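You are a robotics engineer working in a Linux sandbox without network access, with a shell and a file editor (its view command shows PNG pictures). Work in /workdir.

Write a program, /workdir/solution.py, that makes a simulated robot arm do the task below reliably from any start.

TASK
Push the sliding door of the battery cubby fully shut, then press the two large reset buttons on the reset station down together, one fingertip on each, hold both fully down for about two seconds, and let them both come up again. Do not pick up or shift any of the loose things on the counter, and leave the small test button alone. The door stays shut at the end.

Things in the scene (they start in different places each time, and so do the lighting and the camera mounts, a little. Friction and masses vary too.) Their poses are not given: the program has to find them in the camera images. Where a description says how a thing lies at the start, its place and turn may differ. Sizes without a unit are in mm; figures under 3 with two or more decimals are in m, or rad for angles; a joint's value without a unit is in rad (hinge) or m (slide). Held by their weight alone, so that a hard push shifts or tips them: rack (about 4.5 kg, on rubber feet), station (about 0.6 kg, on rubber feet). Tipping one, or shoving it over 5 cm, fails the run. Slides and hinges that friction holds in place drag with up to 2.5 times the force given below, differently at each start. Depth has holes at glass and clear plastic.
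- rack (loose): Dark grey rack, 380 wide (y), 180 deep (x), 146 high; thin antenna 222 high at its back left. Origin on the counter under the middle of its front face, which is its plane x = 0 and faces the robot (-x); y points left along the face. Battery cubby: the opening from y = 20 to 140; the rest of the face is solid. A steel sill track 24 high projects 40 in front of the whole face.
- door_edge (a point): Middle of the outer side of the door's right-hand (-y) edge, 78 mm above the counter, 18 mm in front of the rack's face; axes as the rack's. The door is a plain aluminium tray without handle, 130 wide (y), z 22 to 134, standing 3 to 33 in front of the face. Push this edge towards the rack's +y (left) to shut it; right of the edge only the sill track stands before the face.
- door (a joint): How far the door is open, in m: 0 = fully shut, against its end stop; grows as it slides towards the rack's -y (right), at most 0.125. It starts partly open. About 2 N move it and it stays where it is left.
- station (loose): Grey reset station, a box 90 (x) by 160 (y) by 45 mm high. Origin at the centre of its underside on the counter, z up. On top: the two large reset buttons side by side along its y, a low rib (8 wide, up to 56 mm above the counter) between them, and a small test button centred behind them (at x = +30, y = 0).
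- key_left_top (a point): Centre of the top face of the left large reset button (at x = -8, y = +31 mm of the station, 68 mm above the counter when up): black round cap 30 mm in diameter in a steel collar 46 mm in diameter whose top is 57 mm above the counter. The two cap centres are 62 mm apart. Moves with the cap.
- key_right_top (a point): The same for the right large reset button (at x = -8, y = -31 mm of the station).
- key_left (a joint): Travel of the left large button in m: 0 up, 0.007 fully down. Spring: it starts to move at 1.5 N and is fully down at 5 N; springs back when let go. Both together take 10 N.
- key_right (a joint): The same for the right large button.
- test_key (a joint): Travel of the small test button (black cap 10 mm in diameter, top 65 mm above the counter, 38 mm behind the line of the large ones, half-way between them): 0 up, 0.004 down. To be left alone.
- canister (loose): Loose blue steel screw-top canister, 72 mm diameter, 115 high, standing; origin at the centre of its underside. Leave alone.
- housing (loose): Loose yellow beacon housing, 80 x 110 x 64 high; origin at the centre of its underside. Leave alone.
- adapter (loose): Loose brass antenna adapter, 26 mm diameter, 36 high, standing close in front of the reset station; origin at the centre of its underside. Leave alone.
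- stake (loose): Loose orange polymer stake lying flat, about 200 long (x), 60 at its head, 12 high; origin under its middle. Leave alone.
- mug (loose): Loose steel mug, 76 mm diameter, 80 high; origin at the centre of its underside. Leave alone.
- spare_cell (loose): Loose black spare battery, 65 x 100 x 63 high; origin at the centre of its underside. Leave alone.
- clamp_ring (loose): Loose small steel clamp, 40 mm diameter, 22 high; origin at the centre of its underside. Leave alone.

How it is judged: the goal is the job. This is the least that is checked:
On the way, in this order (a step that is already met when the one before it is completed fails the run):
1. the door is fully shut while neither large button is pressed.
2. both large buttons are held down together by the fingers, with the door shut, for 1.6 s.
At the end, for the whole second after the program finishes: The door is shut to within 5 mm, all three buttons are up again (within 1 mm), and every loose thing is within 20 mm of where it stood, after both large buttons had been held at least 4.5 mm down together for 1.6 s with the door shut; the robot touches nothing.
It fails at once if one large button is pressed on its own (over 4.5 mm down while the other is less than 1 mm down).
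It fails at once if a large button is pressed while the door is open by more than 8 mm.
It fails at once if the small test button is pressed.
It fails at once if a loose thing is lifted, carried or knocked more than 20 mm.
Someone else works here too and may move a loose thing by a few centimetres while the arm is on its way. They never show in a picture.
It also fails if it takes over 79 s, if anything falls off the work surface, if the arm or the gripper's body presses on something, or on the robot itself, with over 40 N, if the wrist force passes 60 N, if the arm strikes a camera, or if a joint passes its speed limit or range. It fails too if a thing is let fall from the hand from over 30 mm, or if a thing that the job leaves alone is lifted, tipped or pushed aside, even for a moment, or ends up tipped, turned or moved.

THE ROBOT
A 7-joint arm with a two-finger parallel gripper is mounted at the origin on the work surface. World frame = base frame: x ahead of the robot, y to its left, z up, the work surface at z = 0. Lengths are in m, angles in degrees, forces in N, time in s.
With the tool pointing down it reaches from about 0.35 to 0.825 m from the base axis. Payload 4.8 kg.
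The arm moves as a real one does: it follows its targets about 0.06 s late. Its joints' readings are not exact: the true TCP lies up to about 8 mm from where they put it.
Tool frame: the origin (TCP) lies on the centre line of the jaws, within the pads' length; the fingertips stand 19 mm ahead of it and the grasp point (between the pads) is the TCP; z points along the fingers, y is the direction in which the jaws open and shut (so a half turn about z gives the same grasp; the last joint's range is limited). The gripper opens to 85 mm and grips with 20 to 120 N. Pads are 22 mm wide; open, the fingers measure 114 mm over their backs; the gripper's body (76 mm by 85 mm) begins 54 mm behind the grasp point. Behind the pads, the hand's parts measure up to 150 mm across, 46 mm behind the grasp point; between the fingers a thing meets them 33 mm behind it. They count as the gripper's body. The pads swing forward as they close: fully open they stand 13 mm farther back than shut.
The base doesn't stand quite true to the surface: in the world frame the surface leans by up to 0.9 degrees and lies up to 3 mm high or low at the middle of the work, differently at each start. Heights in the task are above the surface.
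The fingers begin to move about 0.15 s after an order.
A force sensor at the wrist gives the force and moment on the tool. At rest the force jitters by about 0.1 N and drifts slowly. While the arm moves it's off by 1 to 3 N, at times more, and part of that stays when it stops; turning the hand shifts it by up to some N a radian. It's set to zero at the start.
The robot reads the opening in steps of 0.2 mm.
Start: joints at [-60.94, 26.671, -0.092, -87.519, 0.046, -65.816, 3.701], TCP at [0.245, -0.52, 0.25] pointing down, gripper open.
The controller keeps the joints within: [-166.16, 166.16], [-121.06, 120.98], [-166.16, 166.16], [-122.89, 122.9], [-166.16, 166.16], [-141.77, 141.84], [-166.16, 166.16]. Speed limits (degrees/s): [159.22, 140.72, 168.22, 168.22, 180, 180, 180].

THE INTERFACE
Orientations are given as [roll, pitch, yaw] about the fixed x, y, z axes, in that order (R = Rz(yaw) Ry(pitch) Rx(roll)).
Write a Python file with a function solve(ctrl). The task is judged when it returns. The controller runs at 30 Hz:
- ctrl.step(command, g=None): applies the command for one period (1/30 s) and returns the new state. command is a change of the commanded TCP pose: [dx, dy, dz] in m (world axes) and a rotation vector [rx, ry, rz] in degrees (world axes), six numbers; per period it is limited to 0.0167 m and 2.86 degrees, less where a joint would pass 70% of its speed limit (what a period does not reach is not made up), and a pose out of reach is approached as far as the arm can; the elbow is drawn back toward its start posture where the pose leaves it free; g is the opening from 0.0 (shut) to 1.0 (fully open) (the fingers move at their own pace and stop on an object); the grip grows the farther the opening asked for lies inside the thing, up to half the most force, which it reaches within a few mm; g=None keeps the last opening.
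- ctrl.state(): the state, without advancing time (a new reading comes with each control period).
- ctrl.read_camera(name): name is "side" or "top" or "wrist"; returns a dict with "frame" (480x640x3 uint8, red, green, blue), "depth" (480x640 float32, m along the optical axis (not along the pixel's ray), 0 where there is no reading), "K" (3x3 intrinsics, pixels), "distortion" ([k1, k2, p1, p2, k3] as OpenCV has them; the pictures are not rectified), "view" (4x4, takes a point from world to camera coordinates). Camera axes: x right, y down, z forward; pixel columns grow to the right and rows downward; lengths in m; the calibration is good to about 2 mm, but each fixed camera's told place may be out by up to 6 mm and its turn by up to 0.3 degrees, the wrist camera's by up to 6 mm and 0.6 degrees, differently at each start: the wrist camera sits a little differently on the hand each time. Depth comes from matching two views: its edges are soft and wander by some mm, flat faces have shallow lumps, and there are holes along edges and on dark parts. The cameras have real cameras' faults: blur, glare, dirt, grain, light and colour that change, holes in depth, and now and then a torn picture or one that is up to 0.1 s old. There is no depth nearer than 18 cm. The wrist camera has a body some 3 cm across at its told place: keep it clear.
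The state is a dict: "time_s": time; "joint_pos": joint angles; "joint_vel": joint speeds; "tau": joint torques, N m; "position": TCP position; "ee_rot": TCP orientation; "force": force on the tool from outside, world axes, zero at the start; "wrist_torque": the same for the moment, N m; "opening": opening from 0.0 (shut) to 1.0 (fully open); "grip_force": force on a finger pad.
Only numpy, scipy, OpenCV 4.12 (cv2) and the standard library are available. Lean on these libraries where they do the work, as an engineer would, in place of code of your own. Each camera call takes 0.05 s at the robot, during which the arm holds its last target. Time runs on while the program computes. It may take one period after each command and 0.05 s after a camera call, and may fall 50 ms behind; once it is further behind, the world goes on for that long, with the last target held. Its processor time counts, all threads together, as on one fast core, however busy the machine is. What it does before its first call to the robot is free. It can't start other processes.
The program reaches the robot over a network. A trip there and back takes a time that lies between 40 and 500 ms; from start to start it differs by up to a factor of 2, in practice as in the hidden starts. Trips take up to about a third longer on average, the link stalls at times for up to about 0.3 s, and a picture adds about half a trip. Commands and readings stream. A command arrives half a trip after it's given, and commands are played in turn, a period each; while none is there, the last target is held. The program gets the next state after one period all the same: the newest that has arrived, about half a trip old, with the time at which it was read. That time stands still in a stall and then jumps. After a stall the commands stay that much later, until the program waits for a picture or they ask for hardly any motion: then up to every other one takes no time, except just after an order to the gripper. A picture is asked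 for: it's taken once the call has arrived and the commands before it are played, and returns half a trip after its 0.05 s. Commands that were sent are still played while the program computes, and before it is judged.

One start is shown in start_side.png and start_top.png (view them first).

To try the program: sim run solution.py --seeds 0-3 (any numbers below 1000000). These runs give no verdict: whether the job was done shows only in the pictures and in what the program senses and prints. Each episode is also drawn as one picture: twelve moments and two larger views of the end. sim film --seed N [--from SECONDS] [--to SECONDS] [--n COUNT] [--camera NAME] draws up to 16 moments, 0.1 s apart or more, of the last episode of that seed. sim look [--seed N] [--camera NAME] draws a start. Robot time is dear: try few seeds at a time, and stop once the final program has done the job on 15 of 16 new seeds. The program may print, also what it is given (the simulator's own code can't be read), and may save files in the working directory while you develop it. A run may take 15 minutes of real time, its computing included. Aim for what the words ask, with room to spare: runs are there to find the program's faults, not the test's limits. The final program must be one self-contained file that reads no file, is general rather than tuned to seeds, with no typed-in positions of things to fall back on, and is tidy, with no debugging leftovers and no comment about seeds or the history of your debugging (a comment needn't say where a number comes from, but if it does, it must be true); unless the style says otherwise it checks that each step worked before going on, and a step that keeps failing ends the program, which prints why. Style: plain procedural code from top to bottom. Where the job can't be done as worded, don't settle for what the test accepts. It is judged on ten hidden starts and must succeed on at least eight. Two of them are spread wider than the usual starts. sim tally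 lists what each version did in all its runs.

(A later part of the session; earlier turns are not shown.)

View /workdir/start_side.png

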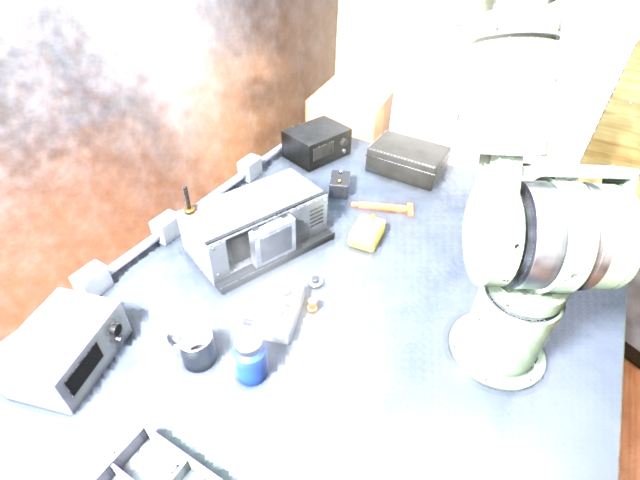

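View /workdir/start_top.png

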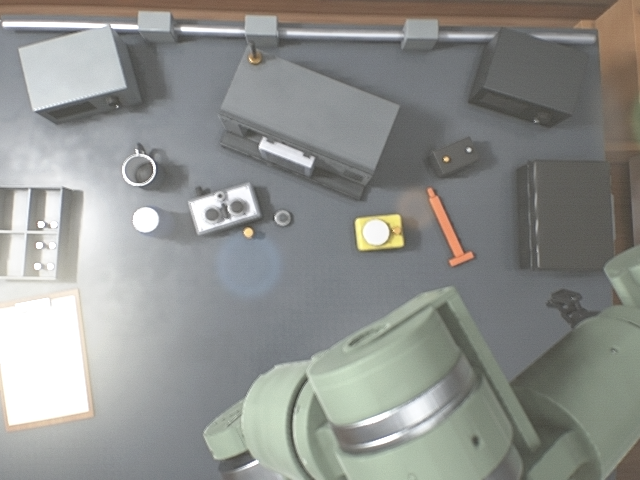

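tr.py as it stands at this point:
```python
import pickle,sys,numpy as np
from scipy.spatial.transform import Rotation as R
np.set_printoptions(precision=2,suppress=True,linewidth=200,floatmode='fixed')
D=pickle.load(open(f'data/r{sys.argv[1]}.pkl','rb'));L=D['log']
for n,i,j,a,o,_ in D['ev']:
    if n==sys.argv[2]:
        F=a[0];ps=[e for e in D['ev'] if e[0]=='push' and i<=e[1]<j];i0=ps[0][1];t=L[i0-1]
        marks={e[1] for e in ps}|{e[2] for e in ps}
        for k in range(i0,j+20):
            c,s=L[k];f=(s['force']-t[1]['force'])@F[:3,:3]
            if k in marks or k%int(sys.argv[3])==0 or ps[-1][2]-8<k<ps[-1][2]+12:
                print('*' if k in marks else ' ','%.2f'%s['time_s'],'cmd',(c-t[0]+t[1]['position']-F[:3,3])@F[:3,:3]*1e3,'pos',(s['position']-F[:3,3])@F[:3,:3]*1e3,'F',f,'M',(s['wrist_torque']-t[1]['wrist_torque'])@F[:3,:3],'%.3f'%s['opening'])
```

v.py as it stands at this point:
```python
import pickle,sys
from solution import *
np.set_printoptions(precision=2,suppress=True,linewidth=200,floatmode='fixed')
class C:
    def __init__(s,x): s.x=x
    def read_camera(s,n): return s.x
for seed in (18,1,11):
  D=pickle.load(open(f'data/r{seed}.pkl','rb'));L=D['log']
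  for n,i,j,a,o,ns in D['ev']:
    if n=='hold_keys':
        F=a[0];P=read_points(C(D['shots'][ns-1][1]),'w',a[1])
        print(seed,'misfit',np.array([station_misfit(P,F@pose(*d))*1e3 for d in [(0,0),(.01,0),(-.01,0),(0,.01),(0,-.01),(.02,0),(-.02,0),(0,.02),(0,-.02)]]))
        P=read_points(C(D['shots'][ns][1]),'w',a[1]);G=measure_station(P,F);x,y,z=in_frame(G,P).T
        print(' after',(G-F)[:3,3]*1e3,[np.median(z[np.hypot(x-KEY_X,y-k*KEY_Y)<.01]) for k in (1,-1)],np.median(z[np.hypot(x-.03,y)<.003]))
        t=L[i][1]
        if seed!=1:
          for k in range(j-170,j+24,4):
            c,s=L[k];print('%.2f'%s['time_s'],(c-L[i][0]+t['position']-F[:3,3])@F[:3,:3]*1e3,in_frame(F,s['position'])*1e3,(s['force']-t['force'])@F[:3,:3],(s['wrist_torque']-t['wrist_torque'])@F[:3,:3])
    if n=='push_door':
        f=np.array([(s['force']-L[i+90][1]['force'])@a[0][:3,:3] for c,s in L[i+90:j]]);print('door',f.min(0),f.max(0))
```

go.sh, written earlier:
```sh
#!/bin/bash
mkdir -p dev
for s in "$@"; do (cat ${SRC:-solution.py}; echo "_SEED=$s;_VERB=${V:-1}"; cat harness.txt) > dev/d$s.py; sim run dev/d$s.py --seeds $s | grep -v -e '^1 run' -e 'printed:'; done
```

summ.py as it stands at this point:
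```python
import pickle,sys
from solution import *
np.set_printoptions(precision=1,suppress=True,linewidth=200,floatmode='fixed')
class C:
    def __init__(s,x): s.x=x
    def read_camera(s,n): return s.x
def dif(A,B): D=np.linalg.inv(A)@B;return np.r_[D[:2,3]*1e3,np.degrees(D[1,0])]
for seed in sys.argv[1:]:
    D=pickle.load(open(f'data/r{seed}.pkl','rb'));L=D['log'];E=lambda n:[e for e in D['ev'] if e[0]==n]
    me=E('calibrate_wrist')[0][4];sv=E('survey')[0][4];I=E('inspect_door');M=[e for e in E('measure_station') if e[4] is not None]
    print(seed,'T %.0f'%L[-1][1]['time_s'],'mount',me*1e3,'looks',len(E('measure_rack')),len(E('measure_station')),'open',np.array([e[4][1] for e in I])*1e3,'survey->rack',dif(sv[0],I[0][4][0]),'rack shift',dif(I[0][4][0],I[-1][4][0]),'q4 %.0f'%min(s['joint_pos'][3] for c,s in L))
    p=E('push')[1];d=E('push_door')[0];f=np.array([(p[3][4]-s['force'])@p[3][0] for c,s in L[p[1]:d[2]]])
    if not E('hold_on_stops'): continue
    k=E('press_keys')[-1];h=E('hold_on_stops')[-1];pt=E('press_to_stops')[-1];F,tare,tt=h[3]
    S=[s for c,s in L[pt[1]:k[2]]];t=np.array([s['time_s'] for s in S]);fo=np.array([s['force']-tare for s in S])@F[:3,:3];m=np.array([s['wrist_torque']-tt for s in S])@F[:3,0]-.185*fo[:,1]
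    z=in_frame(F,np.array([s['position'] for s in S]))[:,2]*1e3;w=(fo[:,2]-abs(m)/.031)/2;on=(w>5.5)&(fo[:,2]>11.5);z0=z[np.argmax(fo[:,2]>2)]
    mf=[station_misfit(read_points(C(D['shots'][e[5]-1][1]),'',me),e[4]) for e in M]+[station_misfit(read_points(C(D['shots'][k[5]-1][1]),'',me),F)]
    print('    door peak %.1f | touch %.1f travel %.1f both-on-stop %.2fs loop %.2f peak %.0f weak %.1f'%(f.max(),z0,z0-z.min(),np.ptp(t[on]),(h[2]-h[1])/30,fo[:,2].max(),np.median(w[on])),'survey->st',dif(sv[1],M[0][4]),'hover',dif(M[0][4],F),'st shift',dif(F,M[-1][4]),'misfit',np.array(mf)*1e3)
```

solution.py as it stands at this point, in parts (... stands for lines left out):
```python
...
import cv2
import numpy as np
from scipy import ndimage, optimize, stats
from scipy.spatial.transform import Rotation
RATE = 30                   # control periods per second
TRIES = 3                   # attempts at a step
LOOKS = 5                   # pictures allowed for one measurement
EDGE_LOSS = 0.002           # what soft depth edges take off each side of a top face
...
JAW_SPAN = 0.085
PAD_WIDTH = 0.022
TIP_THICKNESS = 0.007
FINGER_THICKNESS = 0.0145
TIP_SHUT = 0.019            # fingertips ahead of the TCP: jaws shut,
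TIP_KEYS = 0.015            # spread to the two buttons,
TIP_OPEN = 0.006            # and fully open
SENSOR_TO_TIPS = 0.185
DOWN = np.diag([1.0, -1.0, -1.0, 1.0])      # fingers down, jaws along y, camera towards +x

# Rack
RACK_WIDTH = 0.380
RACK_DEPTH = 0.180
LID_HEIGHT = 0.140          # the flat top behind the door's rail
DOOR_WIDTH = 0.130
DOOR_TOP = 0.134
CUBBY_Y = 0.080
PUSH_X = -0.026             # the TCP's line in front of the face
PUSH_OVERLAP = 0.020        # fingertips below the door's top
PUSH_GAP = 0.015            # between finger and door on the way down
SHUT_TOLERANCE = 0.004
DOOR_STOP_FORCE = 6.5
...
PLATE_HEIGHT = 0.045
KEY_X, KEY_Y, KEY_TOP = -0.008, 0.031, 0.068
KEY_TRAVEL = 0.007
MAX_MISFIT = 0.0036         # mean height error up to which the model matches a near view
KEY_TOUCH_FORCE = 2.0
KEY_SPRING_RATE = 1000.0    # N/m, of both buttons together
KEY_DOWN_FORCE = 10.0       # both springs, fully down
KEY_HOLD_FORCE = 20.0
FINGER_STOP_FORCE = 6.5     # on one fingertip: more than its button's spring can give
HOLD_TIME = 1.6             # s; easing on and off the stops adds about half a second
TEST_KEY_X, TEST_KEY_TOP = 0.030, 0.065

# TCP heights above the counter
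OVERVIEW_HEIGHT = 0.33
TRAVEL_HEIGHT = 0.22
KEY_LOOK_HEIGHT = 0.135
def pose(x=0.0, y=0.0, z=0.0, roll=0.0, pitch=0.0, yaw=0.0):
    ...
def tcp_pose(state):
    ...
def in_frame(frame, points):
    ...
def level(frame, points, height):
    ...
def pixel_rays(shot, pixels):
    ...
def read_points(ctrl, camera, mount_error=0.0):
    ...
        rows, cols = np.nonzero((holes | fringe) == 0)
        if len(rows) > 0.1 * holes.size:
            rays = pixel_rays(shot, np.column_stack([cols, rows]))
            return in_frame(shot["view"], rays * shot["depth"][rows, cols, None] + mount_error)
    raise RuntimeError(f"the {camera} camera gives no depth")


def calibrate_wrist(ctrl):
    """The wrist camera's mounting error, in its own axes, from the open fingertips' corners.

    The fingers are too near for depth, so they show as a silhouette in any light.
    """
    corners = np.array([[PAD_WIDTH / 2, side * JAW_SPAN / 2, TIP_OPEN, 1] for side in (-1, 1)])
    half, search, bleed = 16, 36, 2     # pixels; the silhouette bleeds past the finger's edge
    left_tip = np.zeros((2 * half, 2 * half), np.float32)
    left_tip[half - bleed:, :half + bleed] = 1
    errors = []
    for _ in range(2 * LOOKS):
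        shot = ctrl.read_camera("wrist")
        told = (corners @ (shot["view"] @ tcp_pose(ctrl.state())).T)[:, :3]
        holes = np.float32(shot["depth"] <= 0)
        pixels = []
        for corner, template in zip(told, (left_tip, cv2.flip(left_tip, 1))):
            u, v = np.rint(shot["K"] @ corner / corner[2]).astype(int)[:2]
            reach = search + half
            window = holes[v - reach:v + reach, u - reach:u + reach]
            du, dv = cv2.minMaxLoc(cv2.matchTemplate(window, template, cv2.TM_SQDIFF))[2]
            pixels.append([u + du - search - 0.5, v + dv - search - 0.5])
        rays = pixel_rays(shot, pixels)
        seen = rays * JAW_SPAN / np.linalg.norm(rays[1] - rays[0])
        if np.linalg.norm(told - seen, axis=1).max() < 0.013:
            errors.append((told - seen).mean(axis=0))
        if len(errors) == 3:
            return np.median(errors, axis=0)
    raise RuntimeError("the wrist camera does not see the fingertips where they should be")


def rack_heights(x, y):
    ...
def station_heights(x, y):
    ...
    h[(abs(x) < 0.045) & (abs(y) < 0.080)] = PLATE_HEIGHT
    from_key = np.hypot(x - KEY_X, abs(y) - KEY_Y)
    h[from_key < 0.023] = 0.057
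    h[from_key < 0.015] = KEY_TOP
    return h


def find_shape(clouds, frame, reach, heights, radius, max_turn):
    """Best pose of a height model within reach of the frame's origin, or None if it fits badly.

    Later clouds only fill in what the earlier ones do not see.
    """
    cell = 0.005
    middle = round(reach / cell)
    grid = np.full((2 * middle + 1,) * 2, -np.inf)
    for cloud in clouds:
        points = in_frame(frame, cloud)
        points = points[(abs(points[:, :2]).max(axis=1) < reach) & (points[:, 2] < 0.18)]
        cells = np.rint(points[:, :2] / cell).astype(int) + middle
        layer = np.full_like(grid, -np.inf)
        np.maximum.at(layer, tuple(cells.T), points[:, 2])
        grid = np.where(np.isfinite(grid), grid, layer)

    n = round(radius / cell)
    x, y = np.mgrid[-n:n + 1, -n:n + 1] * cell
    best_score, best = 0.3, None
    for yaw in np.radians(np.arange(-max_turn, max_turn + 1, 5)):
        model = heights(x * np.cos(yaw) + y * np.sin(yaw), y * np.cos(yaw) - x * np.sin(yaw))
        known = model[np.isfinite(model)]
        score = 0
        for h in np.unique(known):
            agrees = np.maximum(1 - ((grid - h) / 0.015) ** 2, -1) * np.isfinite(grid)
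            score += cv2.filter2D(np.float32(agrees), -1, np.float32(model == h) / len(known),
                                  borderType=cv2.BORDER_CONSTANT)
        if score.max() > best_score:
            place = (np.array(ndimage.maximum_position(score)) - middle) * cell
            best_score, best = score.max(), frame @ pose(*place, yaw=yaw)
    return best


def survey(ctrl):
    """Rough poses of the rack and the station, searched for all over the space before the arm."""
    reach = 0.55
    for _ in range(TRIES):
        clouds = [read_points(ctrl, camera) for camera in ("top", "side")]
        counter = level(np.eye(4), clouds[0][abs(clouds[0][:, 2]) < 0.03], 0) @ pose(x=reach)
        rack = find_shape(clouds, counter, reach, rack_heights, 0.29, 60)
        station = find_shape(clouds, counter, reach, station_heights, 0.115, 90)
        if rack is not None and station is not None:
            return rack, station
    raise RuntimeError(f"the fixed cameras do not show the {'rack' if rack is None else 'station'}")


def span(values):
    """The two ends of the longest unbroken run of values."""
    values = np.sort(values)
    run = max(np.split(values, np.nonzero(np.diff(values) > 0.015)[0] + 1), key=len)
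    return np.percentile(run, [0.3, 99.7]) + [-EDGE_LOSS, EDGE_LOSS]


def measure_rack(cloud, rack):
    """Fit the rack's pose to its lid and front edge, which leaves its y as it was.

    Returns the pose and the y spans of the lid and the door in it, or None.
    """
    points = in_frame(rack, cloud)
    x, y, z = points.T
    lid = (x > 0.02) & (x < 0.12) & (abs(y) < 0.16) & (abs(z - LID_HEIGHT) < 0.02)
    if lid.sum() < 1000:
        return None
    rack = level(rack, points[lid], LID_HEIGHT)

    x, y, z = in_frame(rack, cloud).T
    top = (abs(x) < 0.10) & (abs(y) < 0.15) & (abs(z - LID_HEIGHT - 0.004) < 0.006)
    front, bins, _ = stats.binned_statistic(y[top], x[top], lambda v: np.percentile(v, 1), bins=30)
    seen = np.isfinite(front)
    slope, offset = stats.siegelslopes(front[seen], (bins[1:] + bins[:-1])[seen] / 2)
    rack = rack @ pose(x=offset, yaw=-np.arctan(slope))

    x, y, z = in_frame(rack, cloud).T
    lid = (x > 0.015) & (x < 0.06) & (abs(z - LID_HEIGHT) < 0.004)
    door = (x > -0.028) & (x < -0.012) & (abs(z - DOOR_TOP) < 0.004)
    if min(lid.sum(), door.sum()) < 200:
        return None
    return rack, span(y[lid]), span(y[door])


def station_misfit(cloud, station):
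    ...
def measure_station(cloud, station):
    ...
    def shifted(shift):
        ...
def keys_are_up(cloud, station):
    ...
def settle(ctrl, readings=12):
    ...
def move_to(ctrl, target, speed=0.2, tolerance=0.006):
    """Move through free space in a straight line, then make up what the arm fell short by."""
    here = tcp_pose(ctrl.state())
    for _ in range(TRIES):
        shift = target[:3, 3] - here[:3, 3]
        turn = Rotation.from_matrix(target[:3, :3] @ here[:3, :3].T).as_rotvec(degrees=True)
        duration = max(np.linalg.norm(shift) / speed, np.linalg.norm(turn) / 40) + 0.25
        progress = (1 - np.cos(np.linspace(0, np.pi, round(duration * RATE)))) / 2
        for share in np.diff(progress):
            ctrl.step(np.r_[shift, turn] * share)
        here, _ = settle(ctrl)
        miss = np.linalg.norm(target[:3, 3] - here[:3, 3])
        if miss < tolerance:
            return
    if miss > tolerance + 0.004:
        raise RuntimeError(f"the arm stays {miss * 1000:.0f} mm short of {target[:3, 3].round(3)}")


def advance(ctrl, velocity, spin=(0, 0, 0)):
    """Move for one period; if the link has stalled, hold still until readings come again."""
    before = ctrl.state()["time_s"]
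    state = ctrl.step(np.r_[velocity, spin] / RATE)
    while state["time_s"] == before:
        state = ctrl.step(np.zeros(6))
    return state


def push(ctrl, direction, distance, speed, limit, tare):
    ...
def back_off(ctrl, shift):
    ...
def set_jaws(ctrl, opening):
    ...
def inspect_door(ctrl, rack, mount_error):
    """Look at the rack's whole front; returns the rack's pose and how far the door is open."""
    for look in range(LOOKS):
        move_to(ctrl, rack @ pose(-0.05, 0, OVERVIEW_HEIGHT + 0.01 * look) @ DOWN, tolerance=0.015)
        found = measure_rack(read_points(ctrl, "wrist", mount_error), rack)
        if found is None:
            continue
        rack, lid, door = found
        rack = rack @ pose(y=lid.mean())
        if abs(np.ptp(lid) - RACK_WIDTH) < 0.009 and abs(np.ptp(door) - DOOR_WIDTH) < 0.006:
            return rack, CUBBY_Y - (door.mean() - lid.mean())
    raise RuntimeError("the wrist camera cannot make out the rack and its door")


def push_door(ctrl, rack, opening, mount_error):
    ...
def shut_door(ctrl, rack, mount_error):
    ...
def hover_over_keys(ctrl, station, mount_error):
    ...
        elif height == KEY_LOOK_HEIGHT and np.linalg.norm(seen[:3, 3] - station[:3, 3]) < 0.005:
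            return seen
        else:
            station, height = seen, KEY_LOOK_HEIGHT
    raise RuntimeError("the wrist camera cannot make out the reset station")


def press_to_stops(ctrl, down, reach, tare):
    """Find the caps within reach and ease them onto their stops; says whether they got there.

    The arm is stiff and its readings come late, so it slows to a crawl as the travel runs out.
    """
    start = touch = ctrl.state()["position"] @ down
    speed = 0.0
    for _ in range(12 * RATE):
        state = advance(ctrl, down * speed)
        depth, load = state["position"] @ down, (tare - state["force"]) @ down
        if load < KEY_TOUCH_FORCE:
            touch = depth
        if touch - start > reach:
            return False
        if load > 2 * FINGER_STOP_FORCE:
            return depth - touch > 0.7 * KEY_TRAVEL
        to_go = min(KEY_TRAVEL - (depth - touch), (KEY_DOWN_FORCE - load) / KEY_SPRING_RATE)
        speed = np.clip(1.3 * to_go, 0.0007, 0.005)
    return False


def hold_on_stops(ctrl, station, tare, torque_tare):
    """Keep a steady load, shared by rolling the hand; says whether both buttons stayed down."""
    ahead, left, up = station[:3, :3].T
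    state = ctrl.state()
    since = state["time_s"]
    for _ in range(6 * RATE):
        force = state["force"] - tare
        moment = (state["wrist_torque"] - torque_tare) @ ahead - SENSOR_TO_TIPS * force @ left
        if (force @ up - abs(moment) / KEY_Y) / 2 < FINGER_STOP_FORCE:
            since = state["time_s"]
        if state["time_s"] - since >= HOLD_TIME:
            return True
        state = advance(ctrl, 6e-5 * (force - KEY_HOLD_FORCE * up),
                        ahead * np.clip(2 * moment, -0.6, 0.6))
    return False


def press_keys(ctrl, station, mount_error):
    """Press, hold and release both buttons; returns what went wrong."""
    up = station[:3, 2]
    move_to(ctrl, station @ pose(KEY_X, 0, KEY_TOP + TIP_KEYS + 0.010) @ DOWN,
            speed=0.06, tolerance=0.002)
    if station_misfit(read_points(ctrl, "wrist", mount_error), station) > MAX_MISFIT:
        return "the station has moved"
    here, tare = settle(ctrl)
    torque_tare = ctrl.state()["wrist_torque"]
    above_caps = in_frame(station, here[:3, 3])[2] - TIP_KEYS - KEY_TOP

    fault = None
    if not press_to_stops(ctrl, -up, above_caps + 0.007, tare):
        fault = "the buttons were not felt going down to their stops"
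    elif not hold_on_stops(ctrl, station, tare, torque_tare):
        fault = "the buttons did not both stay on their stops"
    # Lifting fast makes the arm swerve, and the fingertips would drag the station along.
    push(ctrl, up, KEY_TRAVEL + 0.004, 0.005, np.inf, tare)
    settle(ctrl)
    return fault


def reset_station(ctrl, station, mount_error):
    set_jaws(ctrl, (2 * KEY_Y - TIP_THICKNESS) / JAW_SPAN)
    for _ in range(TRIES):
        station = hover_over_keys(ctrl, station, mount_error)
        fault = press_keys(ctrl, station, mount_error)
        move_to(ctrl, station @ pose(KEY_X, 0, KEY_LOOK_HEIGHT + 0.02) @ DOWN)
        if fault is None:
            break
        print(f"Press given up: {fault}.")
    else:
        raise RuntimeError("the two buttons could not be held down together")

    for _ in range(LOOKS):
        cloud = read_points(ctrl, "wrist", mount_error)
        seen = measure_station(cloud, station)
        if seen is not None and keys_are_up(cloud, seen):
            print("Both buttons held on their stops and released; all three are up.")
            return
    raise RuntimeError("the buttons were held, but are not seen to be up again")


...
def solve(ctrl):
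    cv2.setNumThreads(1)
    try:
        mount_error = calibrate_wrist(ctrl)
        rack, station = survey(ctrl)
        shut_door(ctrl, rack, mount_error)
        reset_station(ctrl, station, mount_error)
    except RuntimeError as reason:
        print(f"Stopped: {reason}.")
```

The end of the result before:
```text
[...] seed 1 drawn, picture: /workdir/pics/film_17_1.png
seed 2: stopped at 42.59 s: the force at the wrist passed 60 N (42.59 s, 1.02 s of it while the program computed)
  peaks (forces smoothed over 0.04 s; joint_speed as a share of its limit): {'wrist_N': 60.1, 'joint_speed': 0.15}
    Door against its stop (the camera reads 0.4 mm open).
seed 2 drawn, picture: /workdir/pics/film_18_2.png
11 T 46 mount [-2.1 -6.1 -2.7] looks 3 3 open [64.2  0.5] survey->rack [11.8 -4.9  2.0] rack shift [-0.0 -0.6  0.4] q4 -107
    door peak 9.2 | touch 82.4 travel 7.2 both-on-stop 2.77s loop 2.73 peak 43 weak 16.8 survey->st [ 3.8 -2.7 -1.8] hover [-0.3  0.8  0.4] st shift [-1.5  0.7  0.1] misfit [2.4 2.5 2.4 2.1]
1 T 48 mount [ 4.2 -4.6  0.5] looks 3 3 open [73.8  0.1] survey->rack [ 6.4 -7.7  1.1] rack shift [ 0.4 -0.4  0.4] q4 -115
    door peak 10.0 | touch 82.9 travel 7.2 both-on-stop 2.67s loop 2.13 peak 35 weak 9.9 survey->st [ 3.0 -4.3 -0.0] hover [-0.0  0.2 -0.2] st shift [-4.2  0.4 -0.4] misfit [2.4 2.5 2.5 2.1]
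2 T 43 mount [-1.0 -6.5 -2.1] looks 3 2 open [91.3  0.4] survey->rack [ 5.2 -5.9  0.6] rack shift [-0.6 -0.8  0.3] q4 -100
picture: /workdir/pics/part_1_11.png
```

```bash
cd /workdir; cat > tr.py <<'E'
import pickle,sys
from solution import *
np.set_printoptions(precision=2,suppress=True,linewidth=200,floatmode='fixed')
for seed in sys.argv[1:]:
  D=pickle.load(open(f'data/r{seed}.pkl','rb'));L=D['log'];E=lambda n:[e for e in D['ev'] if e[0]==n]
  p=E('press_to_stops')[-1];F=[e for e in E('measure_station') if e[2]<=p[1]][-1][4];i=p[1];t=L[i][1];print('seed',seed)
  for k in range(p[2]-20,min(len(L),p[2]+150),5):
    c,s=L[k];print('%.2f'%s['time_s'],(c-L[i][0]+t['position']-F[:3,3])@F[:3,:3]*1e3,in_frame(F,s['position'])*1e3,Rotation.from_matrix((np.linalg.inv(F)@tcp_pose(s)@DOWN)[:3,:3]).as_rotvec(degrees=True),(s['force']-t['force'])@F[:3,:3],(s['wrist_torque']-t['wrist_torque'])@F[:3,:3],s['joint_pos']-L[p[2]][1]['joint_pos'])
E
python3 tr.py 2 1
```

View /workdir/pics/part_1_11.png

```text
seed 2
40.58 [-8.00  0.42 74.34] [-7.40 -0.41 74.99] [-0.07 -0.11  0.02] [-2.79 -3.45  9.25] [-0.60  0.44 -0.03] [-0.00 -0.03 -0.00  0.01 -0.00 -0.04 -0.00]
40.76 [-8.00  0.42 74.23] [-7.40 -0.41 74.89] [-0.07 -0.11  0.02] [-2.89 -3.03  9.41] [-0.57  0.44 -0.04] [-0.00 -0.02  0.00  0.00  0.00 -0.03 -0.00]
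40.92 [-8.00  0.42 74.11] [-7.40 -0.42 74.79] [-0.07 -0.11  0.02] [-2.79 -2.91  9.49] [-0.54  0.43 -0.04] [-0.00 -0.01  0.00  0.00 -0.00 -0.01  0.00]
41.09 [-8.00  0.42 73.99] [-7.39 -0.42 74.71] [-0.07 -0.11  0.02] [-3.24 -2.47 12.12] [-0.39  0.51 -0.03] [-0.00 -0.00 -0.00  0.00  0.00 -0.00 -0.00]
41.25 [-8.01  0.42 73.88] [-7.38 -0.42 74.68] [-0.07 -0.11  0.02] [-3.71 -2.39 13.24] [-0.31  0.60 -0.04] [0.00 0.00 0.00 0.00 0.00 0.00 0.00]
41.42 [-8.05  0.39 73.82] [-7.38 -0.43 74.64] [-0.07 -0.11  0.02] [-3.94 -2.14 14.86] [-0.20  0.65 -0.04] [-0.00  0.00  0.00  0.00  0.00  0.00 -0.00]
41.59 [-8.08  0.40 73.78] [-7.35 -0.50 74.55] [-0.04 -0.12 -0.00] [-5.14  0.85 17.77] [0.43 0.89 0.00] [-0.06  0.00  0.05 -0.00  0.00  0.00 -0.00]
41.76 [-8.14  0.42 73.78] [-7.31 -0.60 74.46] [ 0.00 -0.12 -0.03] [-7.37  4.69 24.34] [1.11 1.31 0.04] [-0.14  0.00  0.11 -0.00  0.00 -0.00 -0.00]
41.92 [-8.22  0.48 73.86] [-7.25 -0.70 74.35] [ 0.05 -0.13  0.02] [-10.24   8.28  32.26] [ 1.75  1.84 -0.01] [-0.24  0.00  0.19 -0.00  0.01 -0.01 -0.09]
42.09 [-8.34  0.58 74.01] [-7.20 -0.79 74.24] [ 0.10 -0.13  0.08] [-13.14  11.54  39.78] [ 2.35  2.37 -0.08] [-0.33 -0.00  0.26 -0.00  0.01 -0.01 -0.18]
42.25 [-8.48  0.70 74.23] [-7.15 -0.85 74.16] [ 0.13 -0.14  0.13] [-15.23  13.89  45.73] [ 2.79  2.79 -0.14] [-0.40 -0.00  0.32 -0.00  0.01 -0.01 -0.25]
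42.42 [-8.64  0.85 74.52] [-7.13 -0.84 74.07] [ 0.20 -0.15  0.13] [-16.65  12.62  51.99] [ 2.43  3.06 -0.15] [-0.47 -0.00  0.37  0.00  0.06 -0.01 -0.33]
seed 1
39.98 [-7.60 -0.34 76.55] [-7.36  0.01 76.28] [-0.02 -0.12  0.04] [-1.35  1.64  9.46] [ 0.30  0.23 -0.06] [-0.00 -0.04  0.00  0.00 -0.00 -0.03  0.00]
40.14 [-7.60 -0.34 76.44] [-7.35 -0.00 76.22] [-0.03 -0.12  0.04] [-1.56  2.06  9.38] [ 0.37  0.28 -0.06] [-0.00 -0.03  0.00 -0.00  0.00 -0.03 -0.00]
40.31 [-7.60 -0.34 76.32] [-7.35 -0.02 76.12] [-0.03 -0.12  0.04] [-1.76  2.55  9.58] [ 0.45  0.30 -0.06] [-0.00 -0.02  0.00 -0.00  0.00 -0.02 -0.00]
40.48 [-7.60 -0.34 76.20] [-7.34 -0.03 76.05] [-0.03 -0.12  0.04] [-2.25  2.98 11.82] [ 0.48  0.38 -0.05] [-0.00 -0.01  0.00  0.00  0.00 -0.01 -0.00]
40.63 [-7.60 -0.33 76.10] [-7.33 -0.04 76.00] [-0.03 -0.12  0.04] [-2.72  3.30 13.42] [ 0.49  0.48 -0.06] [0.00 0.00 0.00 0.00 0.00 0.00 0.00]
40.80 [-7.63 -0.30 76.04] [-7.32 -0.05 75.95] [-0.03 -0.12  0.04] [-3.37  3.73 15.43] [ 0.50  0.60 -0.05] [ 0.00  0.01 -0.00 -0.00  0.00  0.01  0.00]
40.98 [-7.67 -0.26 76.00] [-7.29 -0.07 75.88] [-0.04 -0.12  0.04] [-4.52  4.40 17.98] [ 0.55  0.85 -0.05] [ 0.00  0.02 -0.00 -0.00 -0.00  0.02  0.00]
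41.13 [-7.72 -0.21 76.00] [-7.26 -0.09 75.82] [-0.04 -0.13  0.04] [-6.08  5.17 21.65] [ 0.69  1.14 -0.05] [ 0.00  0.02 -0.00 -0.00  0.00  0.03  0.00]
41.30 [-7.79 -0.16 76.04] [-7.31 -0.12 75.67] [-0.05 -0.15 -0.03] [-4.50  7.05 32.14] [1.04 0.83 0.04] [ 0.00  0.03 -0.00 -0.03  0.00  0.09  0.06]
41.48 [-7.84 -0.08 76.18] [-7.26 -0.01 75.64] [-0.06 -0.16 -0.11] [-7.19  2.20 34.58] [0.13 1.30 0.14] [ 0.03  0.03 -0.00 -0.04 -0.00  0.12  0.16]
41.64 [-7.93 -0.12 76.31] [-7.22  0.15 75.71] [-0.09 -0.17 -0.17] [-8.82 -3.61 28.87] [-0.99  1.62  0.20] [ 0.11  0.03 -0.05 -0.05 -0.01  0.13  0.27]
41.81 [-8.00 -0.17 76.40] [-7.30  0.24 75.70] [-0.16 -0.22 -0.23] [-5.65 -6.72 30.13] [-1.51  1.00  0.27] [ 0.24  0.03 -0.15 -0.10 -0.01  0.22  0.39]
41.98 [-8.06 -0.24 76.47] [-7.27  0.39 75.78] [-0.21 -0.25 -0.30] [-4.13 -7.39 23.98] [-1.54  0.73  0.28] [ 0.38  0.03 -0.24 -0.11 -0.01  0.28  0.51]
42.14 [-8.10 -0.32 76.49] [-7.14  0.69 75.83] [-0.25 -0.28 -0.35] [-3.45 -7.17 20.71] [-1.45  0.60  0.19] [ 0.49  0.03 -0.29 -0.13 -0.01  0.32  0.62]
42.30 [-8.13 -0.39 76.49] [-7.09  0.86 75.86] [-0.28 -0.30 -0.39] [-2.56 -6.88 18.49] [-1.35  0.47  0.16] [ 0.57  0.03 -0.34 -0.14 -0.01  0.36  0.70]
42.48 [-8.15 -0.44 76.47] [-7.08  0.89 75.86] [-0.33 -0.29 -0.34] [-2.38 -6.24 18.61] [-1.15  0.44  0.09] [ 0.62  0.03 -0.35 -0.15 -0.08  0.37  0.75]
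42.64 [-8.18 -0.50 76.51] [-7.09  0.87 75.71] [-0.35 -0.28 -0.33] [-2.42 -4.93 29.60] [-0.90  0.39  0.07] [ 0.63  0.06 -0.35 -0.14 -0.10  0.38  0.76]
42.81 [-8.19 -0.53 76.90] [-7.09  0.86 75.71] [-0.35 -0.28 -0.33] [-2.38 -4.98 29.56] [-0.90  0.39  0.08] [ 0.63  0.06 -0.35 -0.14 -0.10  0.38  0.76]
42.98 [-8.19 -0.53 77.73] [-7.09  0.86 75.71] [-0.35 -0.28 -0.33] [-2.34 -4.76 29.67] [-0.88  0.40  0.07] [ 0.63  0.06 -0.35 -0.14 -0.10  0.38  0.76]
43.14 [-8.19 -0.53 78.57] [-7.13  0.73 75.74] [-0.35 -0.28 -0.34] [-0.59  0.45 27.57] [0.18 0.04 0.10] [ 0.63  0.06 -0.37 -0.14 -0.09  0.38  0.76]
43.31 [-8.19 -0.53 79.40] [-7.13  0.81 75.75] [-0.36 -0.28 -0.33] [-0.87 -2.71 26.31] [-0.44  0.08  0.08] [ 0.66  0.06 -0.38 -0.14 -0.09  0.38  0.76]
43.48 [-8.19 -0.53 80.23] [-7.16  0.79 75.81] [-0.38 -0.28 -0.35] [ 0.92 -1.96 22.25] [-0.27 -0.24  0.11] [ 0.70  0.06 -0.41 -0.14 -0.09  0.38  0.79]
43.64 [-8.19 -0.53 81.07] [-7.18  0.79 75.84] [-0.39 -0.28 -0.35] [ 1.83 -1.61 20.05] [-0.18 -0.40  0.11] [ 0.72  0.06 -0.43 -0.14 -0.09  0.39  0.79]
43.80 [-8.19 -0.53 81.90] [-7.35  0.75 75.95] [-0.41 -0.24 -0.32] [ 6.39 -0.45 14.03] [ 0.05 -1.26  0.06] [ 0.74  0.05 -0.44 -0.14 -0.15  0.34  0.83]
43.98 [-8.19 -0.53 82.73] [-7.92  1.00 76.56] [-0.39 -0.16 -0.32] [ 4.24 -2.55  9.10] [-0.47 -0.83  0.00] [ 0.76 -0.03 -0.44 -0.15 -0.18  0.19  0.86]
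44.14 [-8.19 -0.53 83.57] [-8.26  1.04 77.31] [-0.39 -0.14 -0.33] [ 4.57 -0.31  8.34] [-0.03 -0.91  0.02] [ 0.78 -0.12 -0.47 -0.15 -0.19  0.07  0.88]
44.30 [-8.19 -0.53 84.40] [-8.59  1.13 77.98] [-0.37 -0.11 -0.35] [ 4.22 -1.02  7.42] [-0.21 -0.83  0.02] [ 0.80 -0.20 -0.49 -0.15 -0.19 -0.04  0.89]
44.47 [-8.19 -0.53 85.23] [-8.97  1.23 78.65] [-0.36 -0.08 -0.38] [ 3.96 -1.07  6.91] [-0.23 -0.78  0.03] [ 0.82 -0.29 -0.52 -0.15 -0.19 -0.16  0.92]
44.64 [-8.19 -0.53 86.07] [-9.35  1.35 79.36] [-0.34 -0.05 -0.38] [ 3.90 -1.24  5.89] [-0.24 -0.73  0.01] [ 0.84 -0.38 -0.54 -0.15 -0.19 -0.29  0.93]
44.81 [-8.19 -0.53 86.90] [-9.65  1.36 80.07] [-0.36 -0.00 -0.34] [ 3.88 -1.38  5.13] [-0.26 -0.68 -0.03] [ 0.86 -0.46 -0.55 -0.15 -0.27 -0.41  0.96]
44.98 [-8.19 -0.53 87.57] [-10.04   1.40  80.75] [-0.35  0.03 -0.33] [3.60 0.18 4.35] [ 0.11 -0.68 -0.00] [ 0.88 -0.55 -0.57 -0.15 -0.28 -0.53  0.96]
45.14 [-8.19 -0.53 87.57] [-11.74   0.65  82.56] [-0.50  0.26 -0.24] [1.60 1.99 2.99] [ 0.39 -0.32 -0.01] [ 1.03 -0.73 -0.73 -0.15 -0.55 -0.92  1.10]
45.30 [-8.19 -0.53 87.57] [-11.61   0.37  84.77] [-0.63  0.18 -0.11] [ 0.01  0.23 -0.40] [ 0.01  0.01 -0.01] [ 1.21 -0.97 -0.88 -0.15 -0.71 -1.06  1.15]
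45.48 [-8.19 -0.53 87.57] [-8.85  0.25 86.52] [-0.70 -0.08 -0.01] [0.26 0.07 0.20] [ 0.01 -0.01  0.00] [ 1.30 -1.06 -0.91  0.08 -0.78 -1.12  1.18]
```

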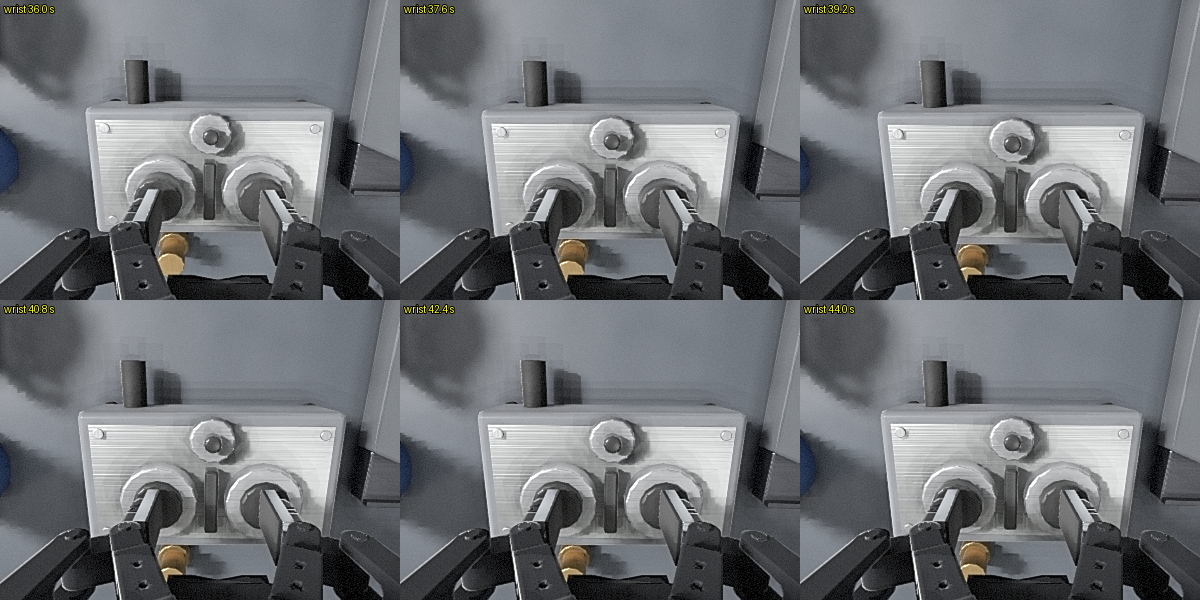

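```bash
cd /workdir; python3 - <<'E'
s=open('solution.py').read()
def rep(a,b):
    global s
    assert s.count(a)==1,a
    s=s.replace(a,b)
rep("SENSOR_TO_TIPS = 0.185\n","")
rep("KEY_HOLD_FORCE = 20.0\nFINGER_STOP_FORCE = 6.5     # on one fingertip: more than its button's spring can give\n",
"KEY_STOP_FORCE = 13.0       # more than the springs can give\nKEY_HOLD_FORCE = 22.0       # enough to seat both caps although the hand is not quite level\n")
rep("HOLD_TIME = 1.6             # s; easing on and off the stops adds about half a second","HOLD_TIME = 1.7             # s; easing on and off the stops adds about half a second")
a=s.index("def press_to_stops");b=s.index("def reset_station")
s=s[:a]+'''def press_to_stops(ctrl, down, reach, tare):
    """Find the caps within reach and ease them onto their stops; says whether both went down.

    The arm is stiff and its readings come late, so it slows to a crawl as the travel runs out.
    """
    start = touch = ctrl.state()["position"] @ down
    speed, felt = 0.0, []
    for _ in range(12 * RATE):
        state = advance(ctrl, down * speed)
        depth, load = state["position"] @ down, (tare - state["force"]) @ down
        felt.append((depth, load))
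        if load < KEY_TOUCH_FORCE:
            touch = depth
        if touch - start > reach:
            return False
        if load > KEY_STOP_FORCE:
            # Just before its stop, one spring alone would give under half of KEY_DOWN_FORCE.
            springs = [force for place, force in felt if 0.0005 < depth - place < 0.0015]
            return len(springs) > 0 and np.median(springs) > 0.65 * KEY_DOWN_FORCE
        to_go = min(KEY_TRAVEL - (depth - touch), (KEY_DOWN_FORCE - load) / KEY_SPRING_RATE)
        speed = np.clip(1.3 * to_go, 0.0007, 0.005)
    return False


def hold_on_stops(ctrl, down, tare):
    """Keep a steady load on the buttons; says whether they stayed down throughout."""
    state = ctrl.state()
    since = state["time_s"]
    for _ in range(round(3 * HOLD_TIME * RATE)):
        load = (tare - state["force"]) @ down
        if load < KEY_DOWN_FORCE:
            since = state["time_s"]
        if state["time_s"] - since >= HOLD_TIME:
            return True
        speed = np.interp(load - KEY_HOLD_FORCE, [-10, 0, 4, 20], [0.0006, 0, -0.0003, -0.004])
        state = advance(ctrl, down * speed)
    return False


def lift_off(ctrl, up):
    """Let the buttons rise, steering out the arm's swerve, which would drag the station along."""
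    anchor = ctrl.state()["position"]
    moved = np.zeros(3)
    for _ in range(6 * RATE):
        swerve = moved - up * (moved @ up)
        moved = advance(ctrl, 0.004 * up - np.clip(2.5 * swerve, -0.003, 0.003))["position"] - anchor
        if moved @ up > KEY_TRAVEL + 0.001:
            break
    settle(ctrl)


def press_keys(ctrl, station, mount_error):
    """Press, hold and release both buttons; returns what went wrong."""
    up = station[:3, 2]
    move_to(ctrl, station @ pose(KEY_X, 0, KEY_TOP + TIP_KEYS + 0.010) @ DOWN,
            speed=0.06, tolerance=0.002)
    if station_misfit(read_points(ctrl, "wrist", mount_error), station) > MAX_MISFIT:
        return "the station has moved"
    here, tare = settle(ctrl)
    above_caps = in_frame(station, here[:3, 3])[2] - TIP_KEYS - KEY_TOP

    fault = None
    if not press_to_stops(ctrl, -up, above_caps + 0.007, tare):
        fault = "the two buttons were not felt going down to their stops"
    elif not hold_on_stops(ctrl, -up, tare):
        fault = "the buttons did not stay down"
    lift_off(ctrl, up)
    return fault


'''+s[b:]
rep("def advance(ctrl, velocity, spin=(0, 0, 0)):","def advance(ctrl, velocity):")
rep("np.r_[velocity, spin] / RATE","np.r_[velocity / RATE, 0, 0, 0]")
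open('solution.py','w').write(s)
s=open('summ.py').read()
rep("F,tare,tt=h[3]","F=k[3][0];tare=h[3][1];tt=L[pt[1]][1]['wrist_torque']")
rep("on=(w>5.5)&(fo[:,2]>11.5)","on=fo[:,2]>11.5")
open('summ.py','w').write(s)
E
V=0 ./go.sh 2 1 11 4; python3 summ.py 2 1 11 4
```

```text
seed 2: ran (51.37 s, 1.27 s of it while the program computed)
  peaks (forces smoothed over 0.04 s; joint_speed as a share of its limit): {'wrist_N': 21.65, 'joint_speed': 0.15}
    Door against its stop (the camera reads 0.7 mm open).
    Both buttons held on their stops and released; all three are up.
seed 2 drawn, picture: /workdir/pics/film_19_2.png
seed 1: ran (49.36 s, 1.12 s of it while the program computed)
  peaks (forces smoothed over 0.04 s; joint_speed as a share of its limit): {'wrist_N': 22.36, 'joint_speed': 0.19}
    Door against its stop (the camera reads 0.1 mm open).
    Both buttons held on their stops and released; all three are up.
seed 1 drawn, picture: /workdir/pics/film_20_1.png
seed 11: ran (48.88 s, 1.18 s of it while the program computed)
  peaks (forces smoothed over 0.04 s; joint_speed as a share of its limit): {'wrist_N': 22.27, 'joint_speed': 0.18}
    Door against its stop (the camera reads 0.5 mm open).
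    Both buttons held on their stops and released; all three are up.
seed 11 drawn, picture: /workdir/pics/film_21_11.png
seed 4: ran (54.83 s, 1.26 s of it while the program computed)
  peaks (forces smoothed over 0.04 s; joint_speed as a share of its limit): {'wrist_N': 20.62, 'joint_speed': 0.17}
    Door against its stop (the camera reads -0.1 mm open).
    Both buttons held on their stops and released; all three are up.
seed 4 drawn, picture: /workdir/pics/film_22_4.png
2 T 50 mount [-1.0 -6.5 -2.1] looks 3 3 open [91.1  0.7] survey->rack [ 4.9 -6.0  0.5] rack shift [-0.3 -0.7  0.6] q4 -100
    door peak 7.3 | touch 81.6 travel 7.1 both-on-stop 3.63s loop 1.73 peak 21 weak 6.6 survey->st [-0.9  3.2 -2.0] hover [-0.2  0.7 -0.1] st shift [-1.4 -0.6 -0.2] misfit [2.4 2.5 2.5 2.2]
1 T 48 mount [ 4.2 -4.6  0.5] looks 3 3 open [73.8  0.1] survey->rack [ 6.4 -7.7  1.1] rack shift [ 0.4 -0.4  0.4] q4 -115
    door peak 10.0 | touch 82.9 travel 7.0 both-on-stop 3.23s loop 1.73 peak 22 weak 5.6 survey->st [ 3.0 -4.3 -0.0] hover [-0.0  0.2 -0.2] st shift [-0.6 -0.4 -0.3] misfit [2.4 2.5 2.5 2.1]
11 T 47 mount [-2.1 -6.1 -2.7] looks 3 3 open [64.2  0.5] survey->rack [11.8 -4.9  2.0] rack shift [-0.0 -0.6  0.4] q4 -107
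    door peak 9.2 | touch 82.4 travel 6.9 both-on-stop 3.49s loop 1.73 peak 22 weak 4.7 survey->st [ 3.8 -2.7 -1.8] hover [-0.3  0.8  0.4] st shift [ 0.6  0.5 -0.3] misfit [2.4 2.5 2.5 2.1]
4 T 53 mount [ 0.3  0.9 -1.7] looks 3 3 open [91.3 -0.1] survey->rack [ 1.9  3.7 -1.0] rack shift [-0.2 -0.5  0.4] q4 -102
    door peak 10.2 | touch 84.5 travel 7.1 both-on-stop 3.83s loop 1.70 peak 20 weak 5.0 survey->st [-3.1  4.8  2.1] hover [-0.4 -0.4  0.0] st shift [ 0.1 -0.1 -0.2] misfit [2.5 2.4 2.4 2.1]
```

```bash
cd /workdir; python3 - <<'E'
s=open('solution.py').read()
def rep(a,b):
    global s
    assert s.count(a)==1,a
    s=s.replace(a,b)
rep("HOLD_TIME = 1.7             # s; easing on and off the stops adds about half a second","HOLD_TIME = 1.4             # s; easing on and off the stops adds most of a second")
rep("[-10, 0, 4, 20], [0.0006,","[-5, 0, 4, 20], [0.0007,")
rep("""    moved = np.zeros(3)
""","""    push(ctrl, up, FRICTION_SLACK, 0.015, np.inf, 0)
    moved = np.zeros(3)
""")
rep("# Hand\n","# Arm and hand\nFRICTION_SLACK = 0.003      # the target leads by about this before the joints reverse\n")
rep("""    for _ in range(TRIES):
        station = hover_over_keys(ctrl, station, mount_error)
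""","""    counter_up = station[:3, 2]
    for _ in range(TRIES):
        station = hover_over_keys(ctrl, station, mount_error)
        # Average the wrist and top cameras' lean, so that both caps bottom out together.
        station = station @ pose(roll=-0.5 * counter_up @ station[:3, 1])
""")
open('solution.py','w').write(s)
E
V=0 ./go.sh 11 4 17 19 31 5; python3 summ.py 11 4 17 19 31 5
```

```text
seed 11: ran (48.54 s, 1.26 s of it while the program computed)
  peaks (forces smoothed over 0.04 s; joint_speed as a share of its limit): {'wrist_N': 23.81, 'joint_speed': 0.17}
    Door against its stop (the camera reads 0.3 mm open).
    Both buttons held on their stops and released; all three are up.
seed 11 drawn, picture: /workdir/pics/film_23_11.png
seed 4: ran (51.3 s, 1.17 s of it while the program computed)
  peaks (forces smoothed over 0.04 s; joint_speed as a share of its limit): {'wrist_N': 22.51, 'joint_speed': 0.17}
    Door against its stop (the camera reads 0.1 mm open).
    Both buttons held on their stops and released; all three are up.
seed 4 drawn, picture: /workdir/pics/film_24_4.png
seed 17: ran (48.19 s, 1.18 s of it while the program computed)
  peaks (forces smoothed over 0.04 s; joint_speed as a share of its limit): {'wrist_N': 23.19, 'joint_speed': 0.25}
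    Door against its stop (the camera reads 0.6 mm open).
    Both buttons held on their stops and released; all three are up.
seed 17 drawn, picture: /workdir/pics/film_25_17.png
seed 19: ran (50.19 s, 1.25 s of it while the program computed)
  peaks (forces smoothed over 0.04 s; joint_speed as a share of its limit): {'wrist_N': 23.83, 'joint_speed': 0.19}
    Door against its stop (the camera reads 0.5 mm open).
    Both buttons held on their stops and released; all three are up.
seed 19 drawn, picture: /workdir/pics/film_26_19.png
seed 31: ran (51.36 s, 1.16 s of it while the program computed)
  peaks (forces smoothed over 0.04 s; joint_speed as a share of its limit): {'wrist_N': 19.96, 'joint_speed': 0.41}
    Door against its stop (the camera reads 0.5 mm open).
    Both buttons held on their stops and released; all three are up.
seed 31 drawn, picture: /workdir/pics/film_27_31.png
seed 5: ran (47.86 s, 1.16 s of it while the program computed)
  peaks (forces smoothed over 0.04 s; joint_speed as a share of its limit): {'wrist_N': 22.58, 'joint_speed': 0.21}
    Door against its stop (the camera reads 0.4 mm open).
    Both buttons held on their stops and released; all three are up.
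seed 5 drawn, picture: /workdir/pics/film_28_5.png
11 T 47 mount [-2.1 -6.1 -2.7] looks 3 3 open [64.1  0.3] survey->rack [11.3 -5.0  2.1] rack shift [ 1.0 -0.5  0.2] q4 -108
    door peak 9.2 | touch 82.6 travel 7.1 both-on-stop 2.49s loop 1.43 peak 23 weak 8.0 survey->st [ 3.8 -2.4 -1.5] hover [-0.3  0.7  0.1] st shift [ 0.1  0.2 -0.2] misfit [2.5 2.5 2.5 2.1]
4 T 49 mount [ 0.3  0.9 -1.7] looks 3 3 open [91.6  0.1] survey->rack [ 1.5  3.8 -0.9] rack shift [ 0.0 -0.5  0.2] q4 -102
    door peak 10.0 | touch 84.4 travel 7.1 both-on-stop 2.83s loop 1.43 peak 22 weak 5.0 survey->st [-3.3  4.7  2.2] hover [-0.2 -0.4 -0.2] st shift [-0.1 -0.4  0.0] misfit [2.5 2.4 2.5 2.2]
17 T 46 mount [1.0 0.3 6.0] looks 3 3 open [67.6  0.6] survey->rack [13.0 -1.0 -2.1] rack shift [ 1.4 -0.5  0.3] q4 -107
    door peak 9.0 | touch 83.9 travel 7.2 both-on-stop 2.40s loop 1.40 peak 22 weak 8.8 survey->st [ 6.3 -3.5 -2.8] hover [-0.9  0.9 -0.0] st shift [-1.5  0.3  0.0] misfit [2.4 2.4 2.4 1.6]
19 T 48 mount [ 3.5 -3.9 -0.6] looks 3 3 open [73.5  0.5] survey->rack [ 3.4 -8.8  0.3] rack shift [ 0.4 -0.7  0.2] q4 -111
    door peak 7.7 | touch 81.0 travel 7.1 both-on-stop 2.50s loop 1.43 peak 23 weak 7.3 survey->st [ 1.8 -6.2 -2.9] hover [-1.0  0.3  0.2] st shift [-1.8 -1.2 -0.2] misfit [2.4 2.4 2.5 2.2]
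31 T 50 mount [-4.1  0.7  1.5] looks 3 3 open [95.5  0.5] survey->rack [-3.8 -4.9  0.0] rack shift [-0.3 -0.4  0.2] q4 -102
    door peak 8.5 | touch 81.9 travel 6.9 both-on-stop 2.90s loop 1.43 peak 20 weak 4.7 survey->st [-2.8  3.1  1.9] hover [-0.2  1.2  0.2] st shift [-1.0  1.5  0.0] misfit [2.4 2.4 2.4 2.1]
5 T 46 mount [-1.3  2.8 -0.6] looks 3 3 open [58.5  0.4] survey->rack [4.5 5.1 0.7] rack shift [ 0.2 -0.3  0.1] q4 -111
    door peak 8.8 | touch 81.8 travel 6.9 both-on-stop 2.37s loop 1.40 peak 23 weak 6.5 survey->st [-2.3  4.4  2.3] hover [-0.3  0.1 -0.3] st shift [-2.0 -1.2 -0.2] misfit [2.4 2.4 2.4 2.2]
```

```bash
cd /workdir; cat > v.py <<'E'
import pickle,sys,solution
from solution import *
np.set_printoptions(precision=2,suppress=True,linewidth=200)
class C:
    def __init__(s,x): s.x=x
    def read_camera(s,n): return s.x
def dif(A,B): D=np.linalg.inv(A)@B;return np.r_[D[:2,3]*1e3,np.degrees(D[1,0])]
src=open('solution.py').read().replace("    return best\n","    return best,best_score\n").replace("= 0.3, None","= -1, None");G={};exec(src,G)
rng=np.random.default_rng(0)
for seed in (11,4,17,19,31,5,1,2):
    D=pickle.load(open(f'data/r{seed}.pkl','rb'));E=lambda n:[e for e in D['ev'] if e[0]==n]
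    out=[]
    for n in ('measure_rack','measure_station'):
        e=E(n)[0];P=read_points(C(D['shots'][e[5]-1][1]),'',E('calibrate_wrist')[0][4]);er=[]
        for k in range(12):
            g=e[3][0]@pose(*rng.uniform(-.045,.045,2),yaw=rng.uniform(-.2,.2));o=globals()[n](P,g)
            if o is None: er.append([99]*3);continue
            if n=='measure_rack': er.append(dif(e[4][0]@pose(y=e[4][1].mean()),o[0]@pose(y=o[1].mean())))
            else: er.append(dif(e[4],o))
        out.append(abs(np.array(er)).max(0))
    cl=[read_points(C(s),'') for n,s,_ in D['shots'] if n!='wrist'];cn=level(np.eye(4),cl[0][abs(cl[0][:,2])<.03],0)@pose(x=.55)
    sc=[]
    for h,r,t,cut in((rack_heights,.29,60,.25),(station_heights,.115,90,.1)):
        b,s1=G['find_shape'](cl,cn,.55,h,r,t);sc+=[s1,G['find_shape']([c[np.linalg.norm(c[:,:2]-b[:2,3],axis=1)>cut] for c in cl],cn,.55,h,r,t)[1]]
    print(seed,*out,'scores/runner-up',np.array(sc),'widths',[np.round([np.ptp(e[4][1])*1e3,np.ptp(e[4][2])*1e3]).tolist() for e in E('measure_rack')[::2]])
E
python3 v.py
cp solution.py inj.py; cat >> inj.py <<'E'
_sv,_pd,_hv=survey,push_door,hover_over_keys;_n={'d':0,'h':0}
def survey(c):
    r,s=_sv(c);return r@pose(.03,-.03,yaw=.1),s@pose(-.03,.035,yaw=-.2)
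def push_door(c,r,o,m):
    _n['d']+=1;return _pd(c,r@pose(.02,.02) if _n['d']==1 else r,o,m)
def hover_over_keys(c,s,m):
    _n['h']+=1;s=_hv(c,s,m);return s@pose(0,.025) if _n['h']==1 else s
E
SRC=inj.py V=0 ./go.sh 3; python3 summ.py 3
```

```text
11 [2.17 0.14 0.17] [0.35 0.3  0.52] scores/runner-up [0.66 0.09 0.61 0.32] widths [[377.0, 129.0], [378.0, 131.0]]
4 [1.49 0.14 0.14] [0.48 0.2  0.11] scores/runner-up [0.72 0.09 0.59 0.32] widths [[378.0, 131.0], [378.0, 130.0]]
17 [3.13 0.25 0.17] [0.22 0.54 0.36] scores/runner-up [0.68 0.08 0.58 0.31] widths [[379.0, 129.0], [379.0, 130.0]]
19 [1.65 0.14 0.13] [0.2  0.3  0.29] scores/runner-up [0.72 0.09 0.6  0.32] widths [[376.0, 128.0], [376.0, 130.0]]
31 [1.48 0.07 0.11] [0.56 0.24 0.4 ] scores/runner-up [0.74 0.07 0.64 0.35] widths [[378.0, 130.0], [378.0, 132.0]]
5 [1.46 0.18 0.24] [0.43 0.26 0.43] scores/runner-up [0.69 0.09 0.62 0.33] widths [[376.0, 130.0], [376.0, 131.0]]
1 [1.45 0.17 0.15] [0.24 0.17 0.36] scores/runner-up [0.7  0.09 0.62 0.36] widths [[379.0, 131.0], [379.0, 132.0]]
2 [1.3  0.22 0.28] [0.23 0.23 0.16] scores/runner-up [0.71 0.08 0.6  0.35] widths [[377.0, 130.0], [377.0, 131.0]]
seed 3: ran (58.99 s, 1.65 s of it while the program computed)
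  peaks (forces smoothed over 0.04 s; joint_speed as a share of its limit): {'wrist_N': 23.34, 'joint_speed': 0.21}
    Door 61 mm open: the rack has moved.
    Door against its stop (the camera reads -0.3 mm open).
    Press given up: the station has moved.
    Both buttons held on their stops and released; all three are up.
seed 3 drawn, picture: /workdir/pics/film_29_3.png
3 T 57 mount [-0.2 -2.1  3.0] looks 5 5 open [60.1 60.7 -0.3] survey->rack [-24.1  36.0  -5.3] rack shift [-0.2 -0.8 -0.1] q4 -108
Traceback (most recent call last):
  File "/workdir/summ.py", line 18, in <module>
    print('    door peak %.1f | touch %.1f travel %.1f both-on-stop %.2fs loop %.2f peak %.0f weak %.1f'%(f.max(),z0,z0-z.min(),np.ptp(t[on]),(h[2]-h[1])/30,fo[:,2].max(),np.median(w[on])),'survey->st',dif(sv[1],M[0][4]),'hover',dif(M[0][4],F),'st shift',dif(F,M[-1][4]),'misfit',np.array(mf)*1e3)
                                                                                                          ~~~~~^^
ValueError: zero-size array to reduction operation maximum which has no identity
```

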